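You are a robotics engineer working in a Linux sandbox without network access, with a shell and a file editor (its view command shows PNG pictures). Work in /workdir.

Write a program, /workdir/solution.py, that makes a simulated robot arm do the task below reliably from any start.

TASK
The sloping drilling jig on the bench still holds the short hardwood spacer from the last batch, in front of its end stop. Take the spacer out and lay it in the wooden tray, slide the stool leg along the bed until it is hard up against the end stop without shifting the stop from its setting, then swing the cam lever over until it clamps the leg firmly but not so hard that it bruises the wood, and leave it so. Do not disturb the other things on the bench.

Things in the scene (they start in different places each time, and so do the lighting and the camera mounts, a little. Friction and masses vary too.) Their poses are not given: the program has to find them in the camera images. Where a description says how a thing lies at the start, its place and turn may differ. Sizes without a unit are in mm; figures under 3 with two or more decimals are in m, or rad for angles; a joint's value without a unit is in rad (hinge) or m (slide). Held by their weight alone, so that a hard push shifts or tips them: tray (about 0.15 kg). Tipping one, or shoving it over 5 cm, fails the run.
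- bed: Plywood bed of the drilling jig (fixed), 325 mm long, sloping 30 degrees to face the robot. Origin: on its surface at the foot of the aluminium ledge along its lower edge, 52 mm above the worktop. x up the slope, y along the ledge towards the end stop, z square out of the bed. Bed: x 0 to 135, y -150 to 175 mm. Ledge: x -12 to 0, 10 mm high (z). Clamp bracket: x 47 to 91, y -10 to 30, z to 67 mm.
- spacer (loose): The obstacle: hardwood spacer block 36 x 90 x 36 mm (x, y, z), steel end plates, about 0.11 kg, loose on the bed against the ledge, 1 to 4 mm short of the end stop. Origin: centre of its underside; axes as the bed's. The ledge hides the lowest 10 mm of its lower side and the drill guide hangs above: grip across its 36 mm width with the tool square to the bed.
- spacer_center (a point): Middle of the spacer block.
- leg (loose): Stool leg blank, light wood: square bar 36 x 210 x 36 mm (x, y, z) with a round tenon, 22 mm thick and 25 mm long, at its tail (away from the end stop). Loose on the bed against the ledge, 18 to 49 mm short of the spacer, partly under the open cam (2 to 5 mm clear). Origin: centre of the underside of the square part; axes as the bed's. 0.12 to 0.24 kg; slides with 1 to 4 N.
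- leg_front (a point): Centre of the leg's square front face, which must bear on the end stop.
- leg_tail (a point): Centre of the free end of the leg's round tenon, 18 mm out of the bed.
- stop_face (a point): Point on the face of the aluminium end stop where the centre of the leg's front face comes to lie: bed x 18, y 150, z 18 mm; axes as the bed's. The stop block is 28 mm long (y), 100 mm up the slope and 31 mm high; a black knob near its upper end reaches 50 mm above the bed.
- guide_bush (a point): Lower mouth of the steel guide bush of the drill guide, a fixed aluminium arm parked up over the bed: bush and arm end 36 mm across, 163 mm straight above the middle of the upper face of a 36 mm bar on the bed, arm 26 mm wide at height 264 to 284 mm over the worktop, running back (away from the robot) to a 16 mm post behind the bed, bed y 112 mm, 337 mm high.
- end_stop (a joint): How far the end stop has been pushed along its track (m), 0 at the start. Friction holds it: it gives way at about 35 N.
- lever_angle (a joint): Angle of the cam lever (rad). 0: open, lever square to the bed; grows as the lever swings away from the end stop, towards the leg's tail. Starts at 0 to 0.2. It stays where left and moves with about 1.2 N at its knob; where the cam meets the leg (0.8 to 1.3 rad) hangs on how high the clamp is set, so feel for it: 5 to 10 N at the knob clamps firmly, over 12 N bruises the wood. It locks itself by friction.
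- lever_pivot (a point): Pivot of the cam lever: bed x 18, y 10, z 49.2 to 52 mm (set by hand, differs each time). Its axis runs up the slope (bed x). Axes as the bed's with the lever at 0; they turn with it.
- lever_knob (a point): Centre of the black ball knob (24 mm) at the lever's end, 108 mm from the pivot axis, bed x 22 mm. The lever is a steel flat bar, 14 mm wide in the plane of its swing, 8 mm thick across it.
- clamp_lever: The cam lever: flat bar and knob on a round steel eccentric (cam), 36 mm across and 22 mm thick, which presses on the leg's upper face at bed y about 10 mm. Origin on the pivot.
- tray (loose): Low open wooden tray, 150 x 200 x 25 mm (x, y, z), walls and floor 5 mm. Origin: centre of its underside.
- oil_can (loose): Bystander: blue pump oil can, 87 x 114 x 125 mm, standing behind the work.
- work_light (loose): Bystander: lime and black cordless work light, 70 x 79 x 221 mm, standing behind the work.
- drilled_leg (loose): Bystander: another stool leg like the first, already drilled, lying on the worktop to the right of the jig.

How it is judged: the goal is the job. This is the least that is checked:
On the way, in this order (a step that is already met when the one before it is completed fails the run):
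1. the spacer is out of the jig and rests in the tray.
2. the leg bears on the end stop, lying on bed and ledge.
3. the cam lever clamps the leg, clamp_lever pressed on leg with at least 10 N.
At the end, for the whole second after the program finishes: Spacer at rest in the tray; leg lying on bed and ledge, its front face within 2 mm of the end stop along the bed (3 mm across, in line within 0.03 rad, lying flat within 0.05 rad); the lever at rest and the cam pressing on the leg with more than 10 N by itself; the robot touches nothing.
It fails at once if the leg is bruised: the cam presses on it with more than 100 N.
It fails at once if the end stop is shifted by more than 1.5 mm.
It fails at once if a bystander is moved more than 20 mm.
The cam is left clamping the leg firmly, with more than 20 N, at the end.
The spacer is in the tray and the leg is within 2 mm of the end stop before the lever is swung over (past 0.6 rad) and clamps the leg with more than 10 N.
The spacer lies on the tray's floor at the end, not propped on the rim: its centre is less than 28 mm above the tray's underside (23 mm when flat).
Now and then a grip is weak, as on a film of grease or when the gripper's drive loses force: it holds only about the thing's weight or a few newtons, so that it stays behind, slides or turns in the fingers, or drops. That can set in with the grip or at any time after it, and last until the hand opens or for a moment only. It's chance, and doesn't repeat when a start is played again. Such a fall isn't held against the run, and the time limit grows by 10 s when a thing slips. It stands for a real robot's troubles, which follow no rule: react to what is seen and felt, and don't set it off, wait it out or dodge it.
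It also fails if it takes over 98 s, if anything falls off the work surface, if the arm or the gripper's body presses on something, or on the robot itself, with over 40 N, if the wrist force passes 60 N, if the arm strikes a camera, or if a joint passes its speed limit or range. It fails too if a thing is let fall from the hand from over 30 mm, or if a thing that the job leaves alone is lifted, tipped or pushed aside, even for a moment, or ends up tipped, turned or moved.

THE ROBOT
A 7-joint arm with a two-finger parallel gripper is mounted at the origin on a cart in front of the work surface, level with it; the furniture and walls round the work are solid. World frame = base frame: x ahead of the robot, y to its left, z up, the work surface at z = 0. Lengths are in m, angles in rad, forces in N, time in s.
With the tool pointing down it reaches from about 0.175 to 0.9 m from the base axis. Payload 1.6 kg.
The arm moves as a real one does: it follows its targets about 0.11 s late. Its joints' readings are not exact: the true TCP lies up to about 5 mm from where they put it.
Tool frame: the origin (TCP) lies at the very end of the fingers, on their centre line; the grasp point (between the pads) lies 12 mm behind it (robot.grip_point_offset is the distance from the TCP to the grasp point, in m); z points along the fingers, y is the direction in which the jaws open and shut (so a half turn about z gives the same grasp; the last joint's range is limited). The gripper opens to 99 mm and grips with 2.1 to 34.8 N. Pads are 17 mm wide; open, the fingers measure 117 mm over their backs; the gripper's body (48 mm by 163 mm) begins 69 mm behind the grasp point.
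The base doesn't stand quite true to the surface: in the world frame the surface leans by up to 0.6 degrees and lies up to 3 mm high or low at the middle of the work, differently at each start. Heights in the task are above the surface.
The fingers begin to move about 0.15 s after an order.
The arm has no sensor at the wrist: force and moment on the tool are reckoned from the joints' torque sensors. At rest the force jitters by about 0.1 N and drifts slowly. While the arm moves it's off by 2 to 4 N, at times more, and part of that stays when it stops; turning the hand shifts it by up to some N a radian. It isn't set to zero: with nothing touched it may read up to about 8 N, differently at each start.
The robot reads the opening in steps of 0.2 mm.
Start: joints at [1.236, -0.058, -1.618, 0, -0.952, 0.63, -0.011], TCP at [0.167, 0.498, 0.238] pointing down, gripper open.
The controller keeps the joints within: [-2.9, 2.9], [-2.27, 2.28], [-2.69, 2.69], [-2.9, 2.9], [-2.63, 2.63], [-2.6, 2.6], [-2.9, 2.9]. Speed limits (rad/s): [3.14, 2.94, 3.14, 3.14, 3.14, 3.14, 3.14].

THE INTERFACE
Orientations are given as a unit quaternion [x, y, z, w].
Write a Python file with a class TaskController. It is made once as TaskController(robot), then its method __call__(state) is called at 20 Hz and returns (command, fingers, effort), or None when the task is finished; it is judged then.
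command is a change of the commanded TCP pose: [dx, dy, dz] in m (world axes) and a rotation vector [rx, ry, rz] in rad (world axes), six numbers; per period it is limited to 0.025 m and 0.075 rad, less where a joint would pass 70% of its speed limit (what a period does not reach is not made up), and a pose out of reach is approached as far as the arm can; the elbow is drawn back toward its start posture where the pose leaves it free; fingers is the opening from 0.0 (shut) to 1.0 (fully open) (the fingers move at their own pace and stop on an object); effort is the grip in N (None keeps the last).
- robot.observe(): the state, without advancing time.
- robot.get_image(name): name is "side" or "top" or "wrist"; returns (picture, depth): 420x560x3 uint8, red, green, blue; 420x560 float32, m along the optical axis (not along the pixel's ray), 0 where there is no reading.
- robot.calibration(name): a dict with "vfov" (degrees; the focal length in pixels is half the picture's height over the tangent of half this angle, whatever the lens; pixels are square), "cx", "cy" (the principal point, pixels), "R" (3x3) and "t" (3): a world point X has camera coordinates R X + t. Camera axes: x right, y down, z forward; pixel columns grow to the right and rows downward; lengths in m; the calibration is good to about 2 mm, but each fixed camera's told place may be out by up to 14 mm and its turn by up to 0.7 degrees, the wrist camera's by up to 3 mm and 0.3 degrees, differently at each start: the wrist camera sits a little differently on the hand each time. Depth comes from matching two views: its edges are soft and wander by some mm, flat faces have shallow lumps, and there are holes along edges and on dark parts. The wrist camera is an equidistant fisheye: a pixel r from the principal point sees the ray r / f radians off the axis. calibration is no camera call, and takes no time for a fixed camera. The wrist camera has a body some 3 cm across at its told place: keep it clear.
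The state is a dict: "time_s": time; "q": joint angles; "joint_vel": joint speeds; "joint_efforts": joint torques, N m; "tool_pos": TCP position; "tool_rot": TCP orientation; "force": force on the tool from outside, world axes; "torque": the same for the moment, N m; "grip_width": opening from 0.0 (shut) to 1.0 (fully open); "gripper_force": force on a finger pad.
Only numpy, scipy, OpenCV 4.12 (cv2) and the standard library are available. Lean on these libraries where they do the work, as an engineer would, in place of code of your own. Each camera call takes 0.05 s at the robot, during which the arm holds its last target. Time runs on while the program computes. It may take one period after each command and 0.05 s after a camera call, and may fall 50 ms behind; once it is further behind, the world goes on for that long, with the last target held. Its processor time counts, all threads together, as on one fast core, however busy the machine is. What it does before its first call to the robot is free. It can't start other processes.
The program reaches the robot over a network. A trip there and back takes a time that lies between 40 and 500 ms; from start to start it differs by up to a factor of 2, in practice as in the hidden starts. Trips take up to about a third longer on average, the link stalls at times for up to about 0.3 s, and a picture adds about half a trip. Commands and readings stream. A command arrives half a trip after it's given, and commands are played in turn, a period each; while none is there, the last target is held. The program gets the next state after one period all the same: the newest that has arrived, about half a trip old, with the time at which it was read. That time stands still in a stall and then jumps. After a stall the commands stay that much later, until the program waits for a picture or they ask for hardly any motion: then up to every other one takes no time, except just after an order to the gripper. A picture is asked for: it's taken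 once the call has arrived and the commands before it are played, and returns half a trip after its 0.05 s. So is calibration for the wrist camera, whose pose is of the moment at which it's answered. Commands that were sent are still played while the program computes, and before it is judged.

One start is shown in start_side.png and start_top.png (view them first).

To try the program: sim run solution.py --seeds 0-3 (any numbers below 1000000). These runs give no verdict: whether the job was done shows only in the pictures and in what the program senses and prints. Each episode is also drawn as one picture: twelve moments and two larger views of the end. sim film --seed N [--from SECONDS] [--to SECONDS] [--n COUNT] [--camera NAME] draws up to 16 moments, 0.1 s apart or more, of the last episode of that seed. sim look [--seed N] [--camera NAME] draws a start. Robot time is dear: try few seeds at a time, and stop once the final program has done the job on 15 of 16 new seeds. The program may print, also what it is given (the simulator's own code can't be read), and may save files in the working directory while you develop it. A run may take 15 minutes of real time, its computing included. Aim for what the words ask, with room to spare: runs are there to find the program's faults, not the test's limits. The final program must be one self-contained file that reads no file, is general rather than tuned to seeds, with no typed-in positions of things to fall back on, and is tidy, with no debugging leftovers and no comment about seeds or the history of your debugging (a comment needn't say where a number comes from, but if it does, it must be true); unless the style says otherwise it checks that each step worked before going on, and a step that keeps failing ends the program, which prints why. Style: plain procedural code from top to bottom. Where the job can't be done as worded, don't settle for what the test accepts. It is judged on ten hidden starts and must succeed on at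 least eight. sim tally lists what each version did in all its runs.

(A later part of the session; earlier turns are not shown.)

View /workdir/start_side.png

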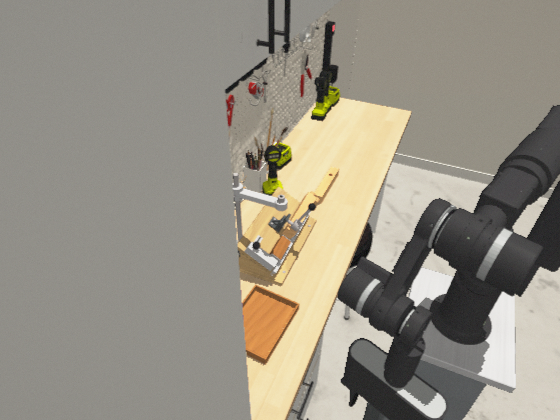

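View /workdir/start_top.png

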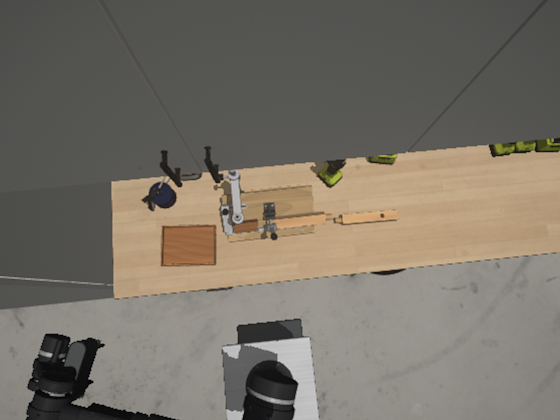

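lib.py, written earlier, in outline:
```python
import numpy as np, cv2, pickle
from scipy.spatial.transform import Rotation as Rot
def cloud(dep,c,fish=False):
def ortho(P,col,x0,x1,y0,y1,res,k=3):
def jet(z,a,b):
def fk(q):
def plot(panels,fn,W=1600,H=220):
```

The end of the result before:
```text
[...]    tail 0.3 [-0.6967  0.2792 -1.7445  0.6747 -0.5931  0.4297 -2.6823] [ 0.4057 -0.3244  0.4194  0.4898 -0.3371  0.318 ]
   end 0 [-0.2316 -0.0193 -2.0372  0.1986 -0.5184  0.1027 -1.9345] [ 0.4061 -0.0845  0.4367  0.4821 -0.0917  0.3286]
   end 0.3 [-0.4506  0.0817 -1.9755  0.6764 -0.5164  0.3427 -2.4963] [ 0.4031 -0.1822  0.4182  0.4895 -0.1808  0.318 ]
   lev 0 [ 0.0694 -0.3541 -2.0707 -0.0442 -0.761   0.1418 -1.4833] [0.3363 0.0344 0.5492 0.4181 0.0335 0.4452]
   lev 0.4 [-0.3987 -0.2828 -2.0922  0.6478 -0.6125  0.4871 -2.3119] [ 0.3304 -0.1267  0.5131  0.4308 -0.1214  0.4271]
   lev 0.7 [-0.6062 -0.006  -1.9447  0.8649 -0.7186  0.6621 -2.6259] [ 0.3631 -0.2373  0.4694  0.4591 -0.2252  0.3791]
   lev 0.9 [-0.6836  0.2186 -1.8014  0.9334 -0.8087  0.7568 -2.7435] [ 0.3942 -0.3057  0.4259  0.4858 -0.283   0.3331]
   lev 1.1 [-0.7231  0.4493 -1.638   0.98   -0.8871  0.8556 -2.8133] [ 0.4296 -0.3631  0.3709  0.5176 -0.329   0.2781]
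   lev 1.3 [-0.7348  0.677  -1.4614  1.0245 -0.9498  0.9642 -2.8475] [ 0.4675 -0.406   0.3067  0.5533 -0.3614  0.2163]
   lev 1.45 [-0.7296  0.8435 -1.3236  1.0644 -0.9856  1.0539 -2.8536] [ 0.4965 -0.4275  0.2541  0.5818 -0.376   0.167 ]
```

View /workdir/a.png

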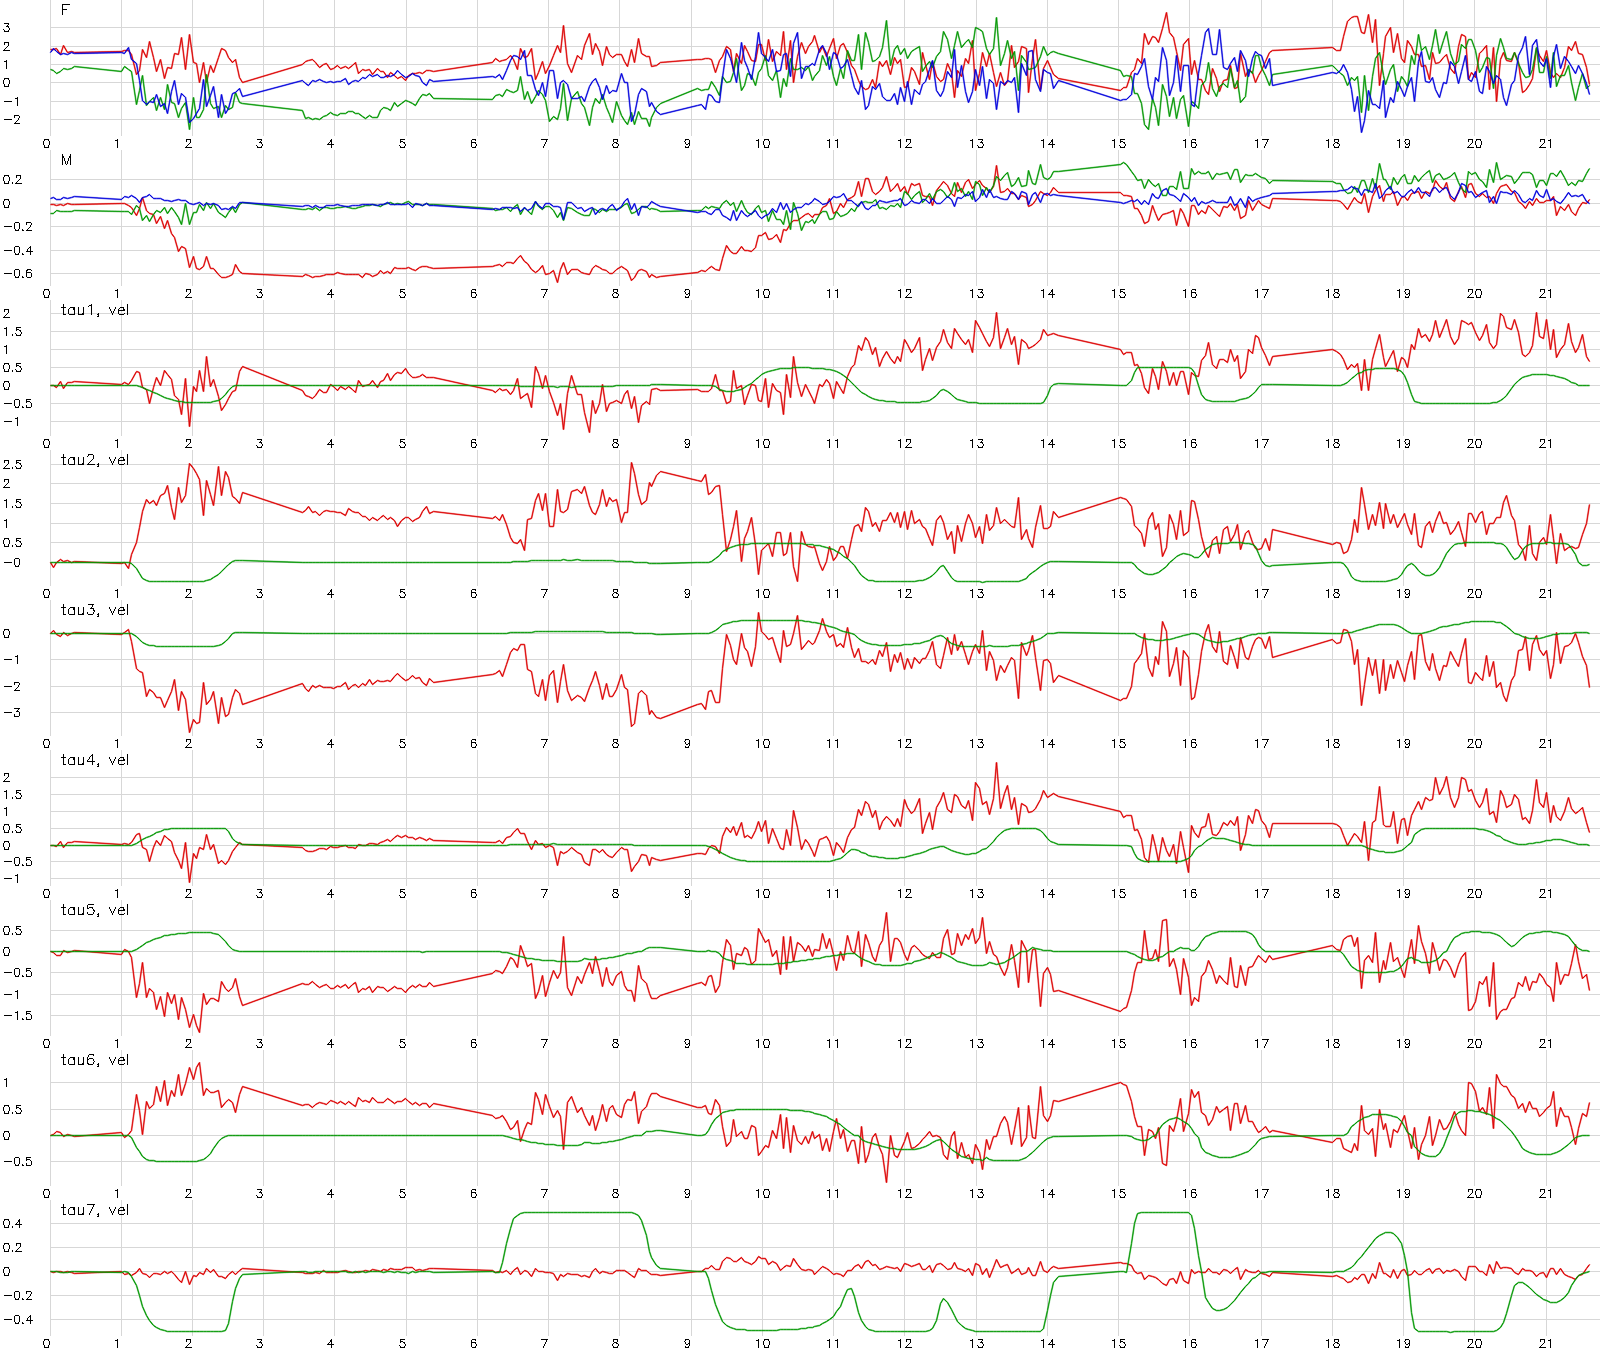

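```bash
cd /workdir; cat > v4.py <<'E'
from lib import *
from scipy.optimize import least_squares
import time, itertools
LOG,PICS=pickle.load(open('data/p1_63904.pkl','rb'))
def boxes(*r): return np.array(r,float).reshape(-1,3,2)*1e-3
def sdf(B,X):
    d=np.abs(X[...,None,:]-B.mean(2))-np.ptp(B,axis=2)/2
    return (np.linalg.norm(np.maximum(d,0),axis=-1)+np.minimum(d.max(-1),0)).min(-1)
JIG=boxes((-12,135,-150,175,-12,0),(-12,0,-150,175,-12,10),(2,102,150,178,-12,31),(0,36,57.5,147.5,-12,36),(0,36,-170,8,-12,36))
def proj(X,c):
    Y=X@c['R'].T+c['t'];f=210/np.tan(np.radians(c['vfov'])/2);r=np.hypot(Y[:,0],Y[:,1]);a=np.arctan2(r,Y[:,2])
    return Y[:,:2]*(f*a/r)[:,None]+[c['cx'],c['cy']]
def draw(im,c,B,o,R,S,col=(0,255,0)):
    for b in B:
        cs=[(b[0,i],b[1,j],b[2,1]) for i,j in ((0,0),(0,1),(1,1),(1,0),(0,0))]
        X=np.vstack([np.linspace(a,bb,20) for a,bb in zip(cs,cs[1:])])
        cv2.polylines(im,[np.int32(((proj(X@R.T+o,c)+.5)*S-.5)*8)],False,col,1,cv2.LINE_AA,3)
if __name__=='__main__':
  ims=[];sec=[]
  for n in ('v1','v2','v3'):
    o,R=PICS['jig']
    im,dep,c,s=PICS[n,'wrist'];P=cloud(dep,c,True)
    k=np.ones((3,3));ok=(cv2.erode(dep,k)>0.16)&(cv2.dilate(dep,k)-cv2.erode(dep,k)<.05*dep)
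    P=P[ok];t=time.time()
    for gate,sc in ((.03,.005),(.008,.0015),(.005,.001)):
        X=(P[::3]-o)@R;X=X[(abs(sdf(JIG,X))<gate)&(X[:,2]>-gate/2)];X=X[::len(X)//4000+1]
        r=least_squares(lambda p:sdf(JIG,(X-p[:3])@Rot.from_rotvec(p[3:]).as_matrix()),np.zeros(6),loss='cauchy',f_scale=sc,x_scale=[.01]*3+[.1]*3,ftol=1e-4)
        o=o+R@r.x[:3];R=R@Rot.from_rotvec(r.x[3:]).as_matrix()
        print(n,o,Rot.from_matrix(R).as_euler('ZYX',degrees=True),np.median(abs(r.fun)),r.nfev,time.time()-t)
    I=cv2.resize(im[...,::-1],None,fx=3,fy=3,interpolation=cv2.INTER_CUBIC);draw(I,c,JIG,o,R,3);x0={'v1':630,'v2':800,'v3':600}[n];ims.append(I[:1050,x0:x0+620])
    X=(P-o)@R;m=(abs(X[:,1])<.17)
    a=ortho(X[m][:,[2,0,1]]*[1,-1,-1],np.maximum(im[ok][m][:,::-1],120),-.06,.24,-.2,.1,.0005,1);a[::40]=70;a[:,::40]=70;sec.append(a)
  cv2.imwrite('a.png',np.hstack(ims));cv2.imwrite('b.png',np.hstack(sec))
E
python3 v4.py
```

View /workdir/a.png

View /workdir/b.png

```text
v1 [0.4826 0.0264 0.0472] [  2.6625 -29.9951  -0.258 ] 0.0006293807132341706 7 0.10748839378356934
v1 [0.4814 0.0252 0.0464] [  3.7195 -29.9614  -0.8047] 0.0005960382937201664 12 0.25277066230773926
v1 [0.4821 0.0255 0.0467] [  3.3283 -30.0131  -0.5928] 0.0005728448809122853 9 0.36498212814331055
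v2 [0.4816 0.033  0.0464] [  1.0269 -30.0613   0.2922] 0.0006031492509816459 9 0.13379406929016113
v2 [0.4835 0.0263 0.0473] [  3.0755 -30.0309  -0.7106] 0.0005042117126444756 12 0.2955818176269531
v2 [0.4832 0.0247 0.0471] [  2.7969 -29.9874  -0.5724] 0.0004908441384617705 8 0.41229701042175293
v3 [ 0.4584 -0.0034  0.0344] [ 17.1261 -29.2804  -6.6792] 0.0005609044604999447 15 0.14801812171936035
v3 [ 0.4612 -0.0031  0.0356] [ 15.4427 -29.4144  -6.0755] 0.0005384376806043135 5 0.2166149616241455
v3 [ 0.4622 -0.0039  0.036 ] [ 14.9486 -29.4246  -5.9188] 0.0005439387402050794 6 0.29135894775390625
```

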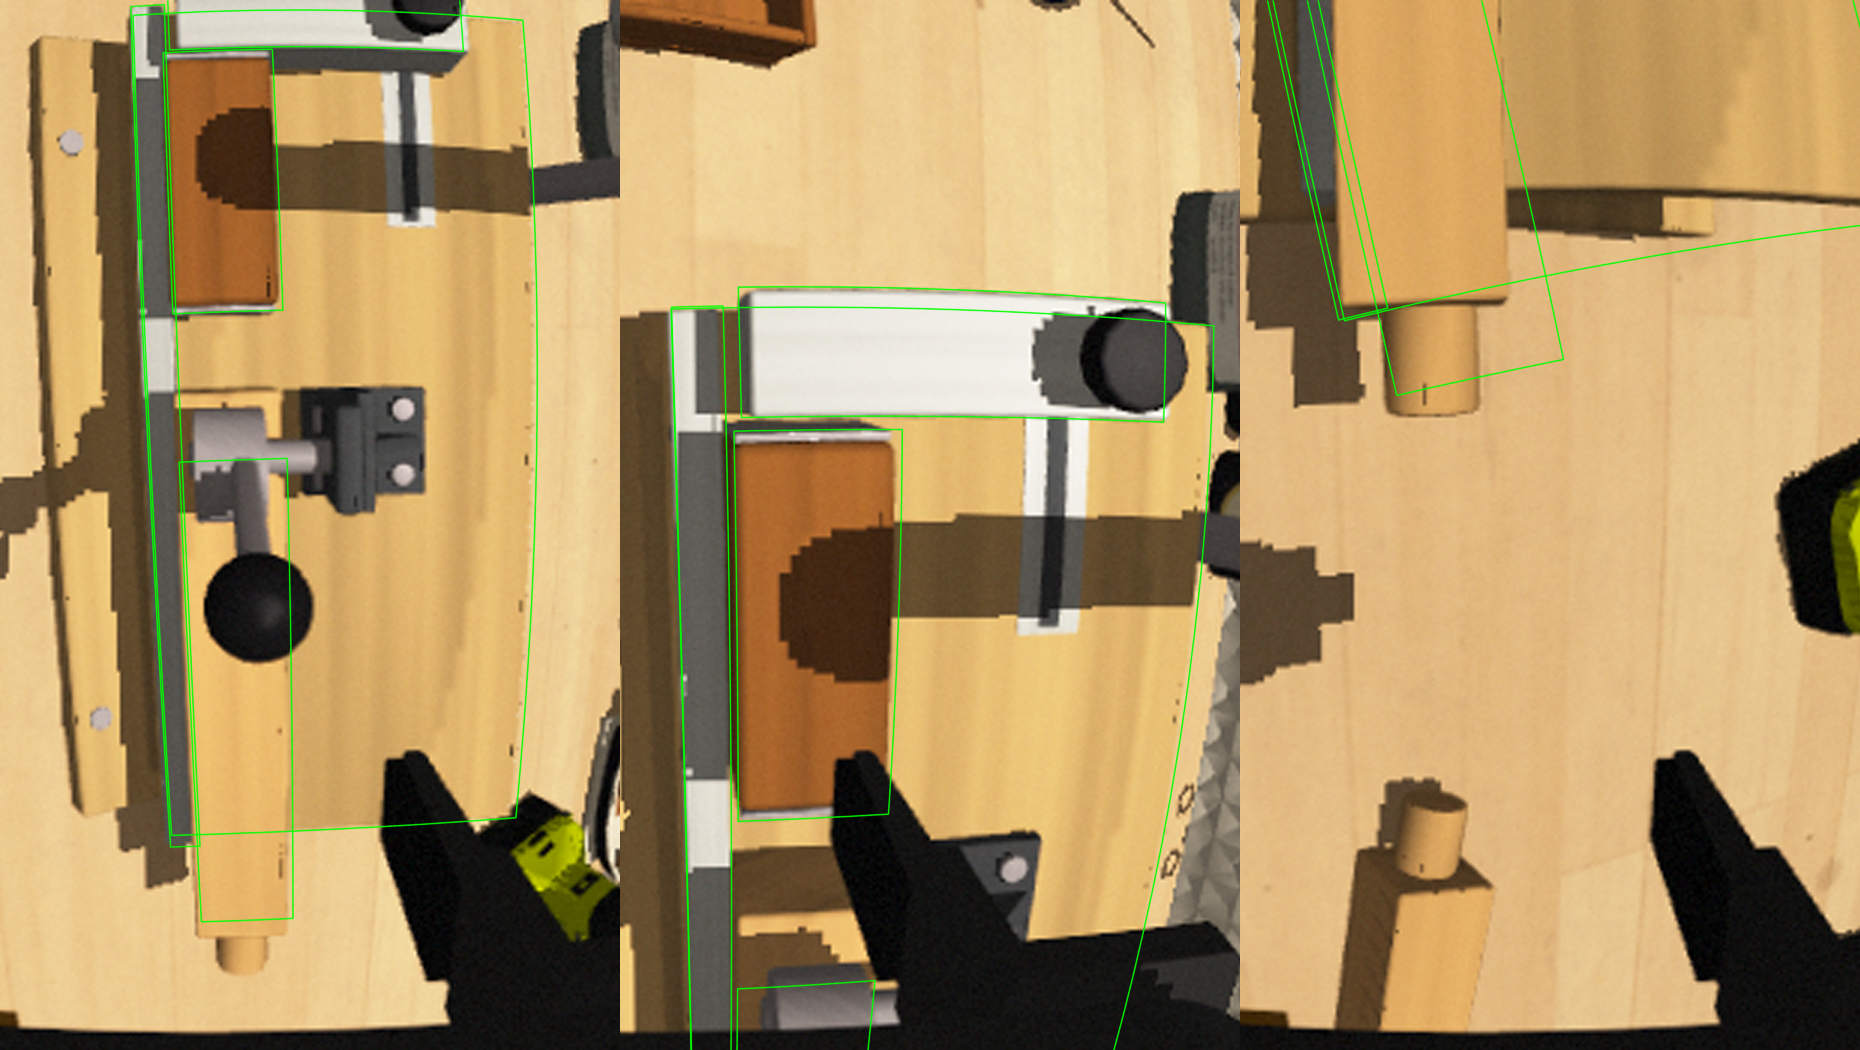

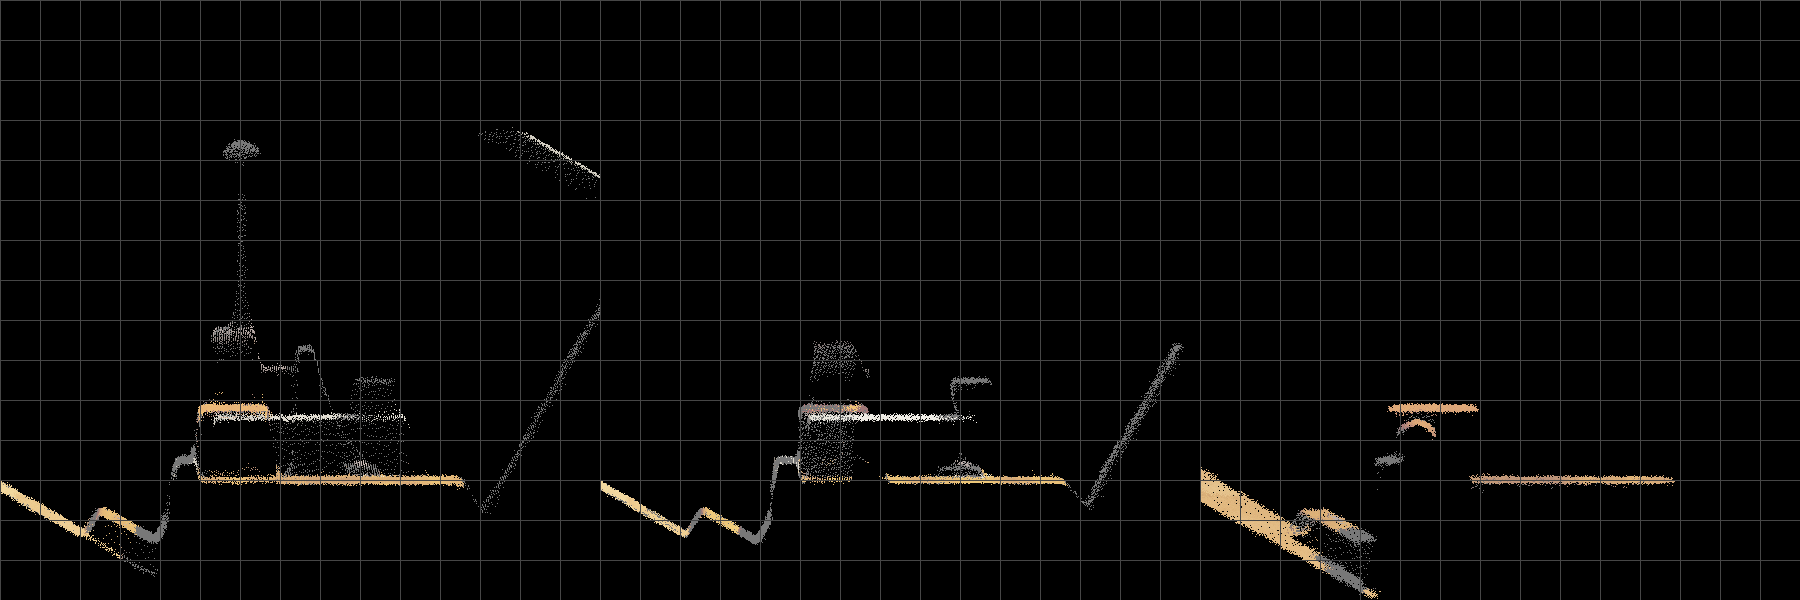

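```bash
cd /workdir; cat > probe2.py <<'E'
import pickle
class TaskController:
    def __init__(s, robot): s.r=robot
    def __call__(s, st):
        d=s.r.get_image('top')+(s.r.calibration('top'),)
        k='%d'%(abs(d[2]['t'][0])*1e6);print('key',k)
        pickle.dump({'top':d},open('/workdir/data/t_%s.pkl'%k,'wb'))
E
sim run probe2.py --seeds 6-23 | grep -E "^seed|key" | paste - - > keys.txt; cat keys.txt
cat > v5.py <<'E'
from lib import *
ims=[]
for l in open('keys.txt'):
    im=pickle.load(open('data/t_%s.pkl'%l.split()[-1],'rb'))['top'][0]
    im=cv2.resize(im[140:305,100:440,::-1],None,fx=1.7,fy=1.7);cv2.putText(im,l.split()[1],(5,20),0,.7,(255,255,255));ims.append(im)
cv2.imwrite('a.png',np.vstack([np.hstack(ims[i:i+3]) for i in range(0,18,3)]))
E
python3 v5.py
```

View /workdir/a.png

```text
seed 6: ran (1.49 s)	    key 92178
seed 7: ran (1.48 s)	    key 83420
seed 8: ran (1.51 s)	    key 21291
seed 9: ran (1.5 s)	    key 88767
seed 10: ran (1.52 s)	    key 63890
seed 11: ran (1.61 s)	    key 72280
seed 12: ran (1.53 s)	    key 69678
seed 13: ran (1.5 s)	    key 35454
seed 14: ran (1.6 s)	    key 54069
seed 15: ran (1.56 s)	    key 84429
seed 16: ran (1.52 s)	    key 85798
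seed 17: ran (1.56 s)	    key 41652
seed 18: ran (1.57 s)	    key 76088
seed 19: ran (1.61 s)	    key 53614
seed 20: ran (1.54 s)	    key 86381
seed 21: ran (1.5 s)	    key 68234
seed 22: ran (1.56 s)	    key 70799
seed 23: ran (1.57 s)	    key 106092
```

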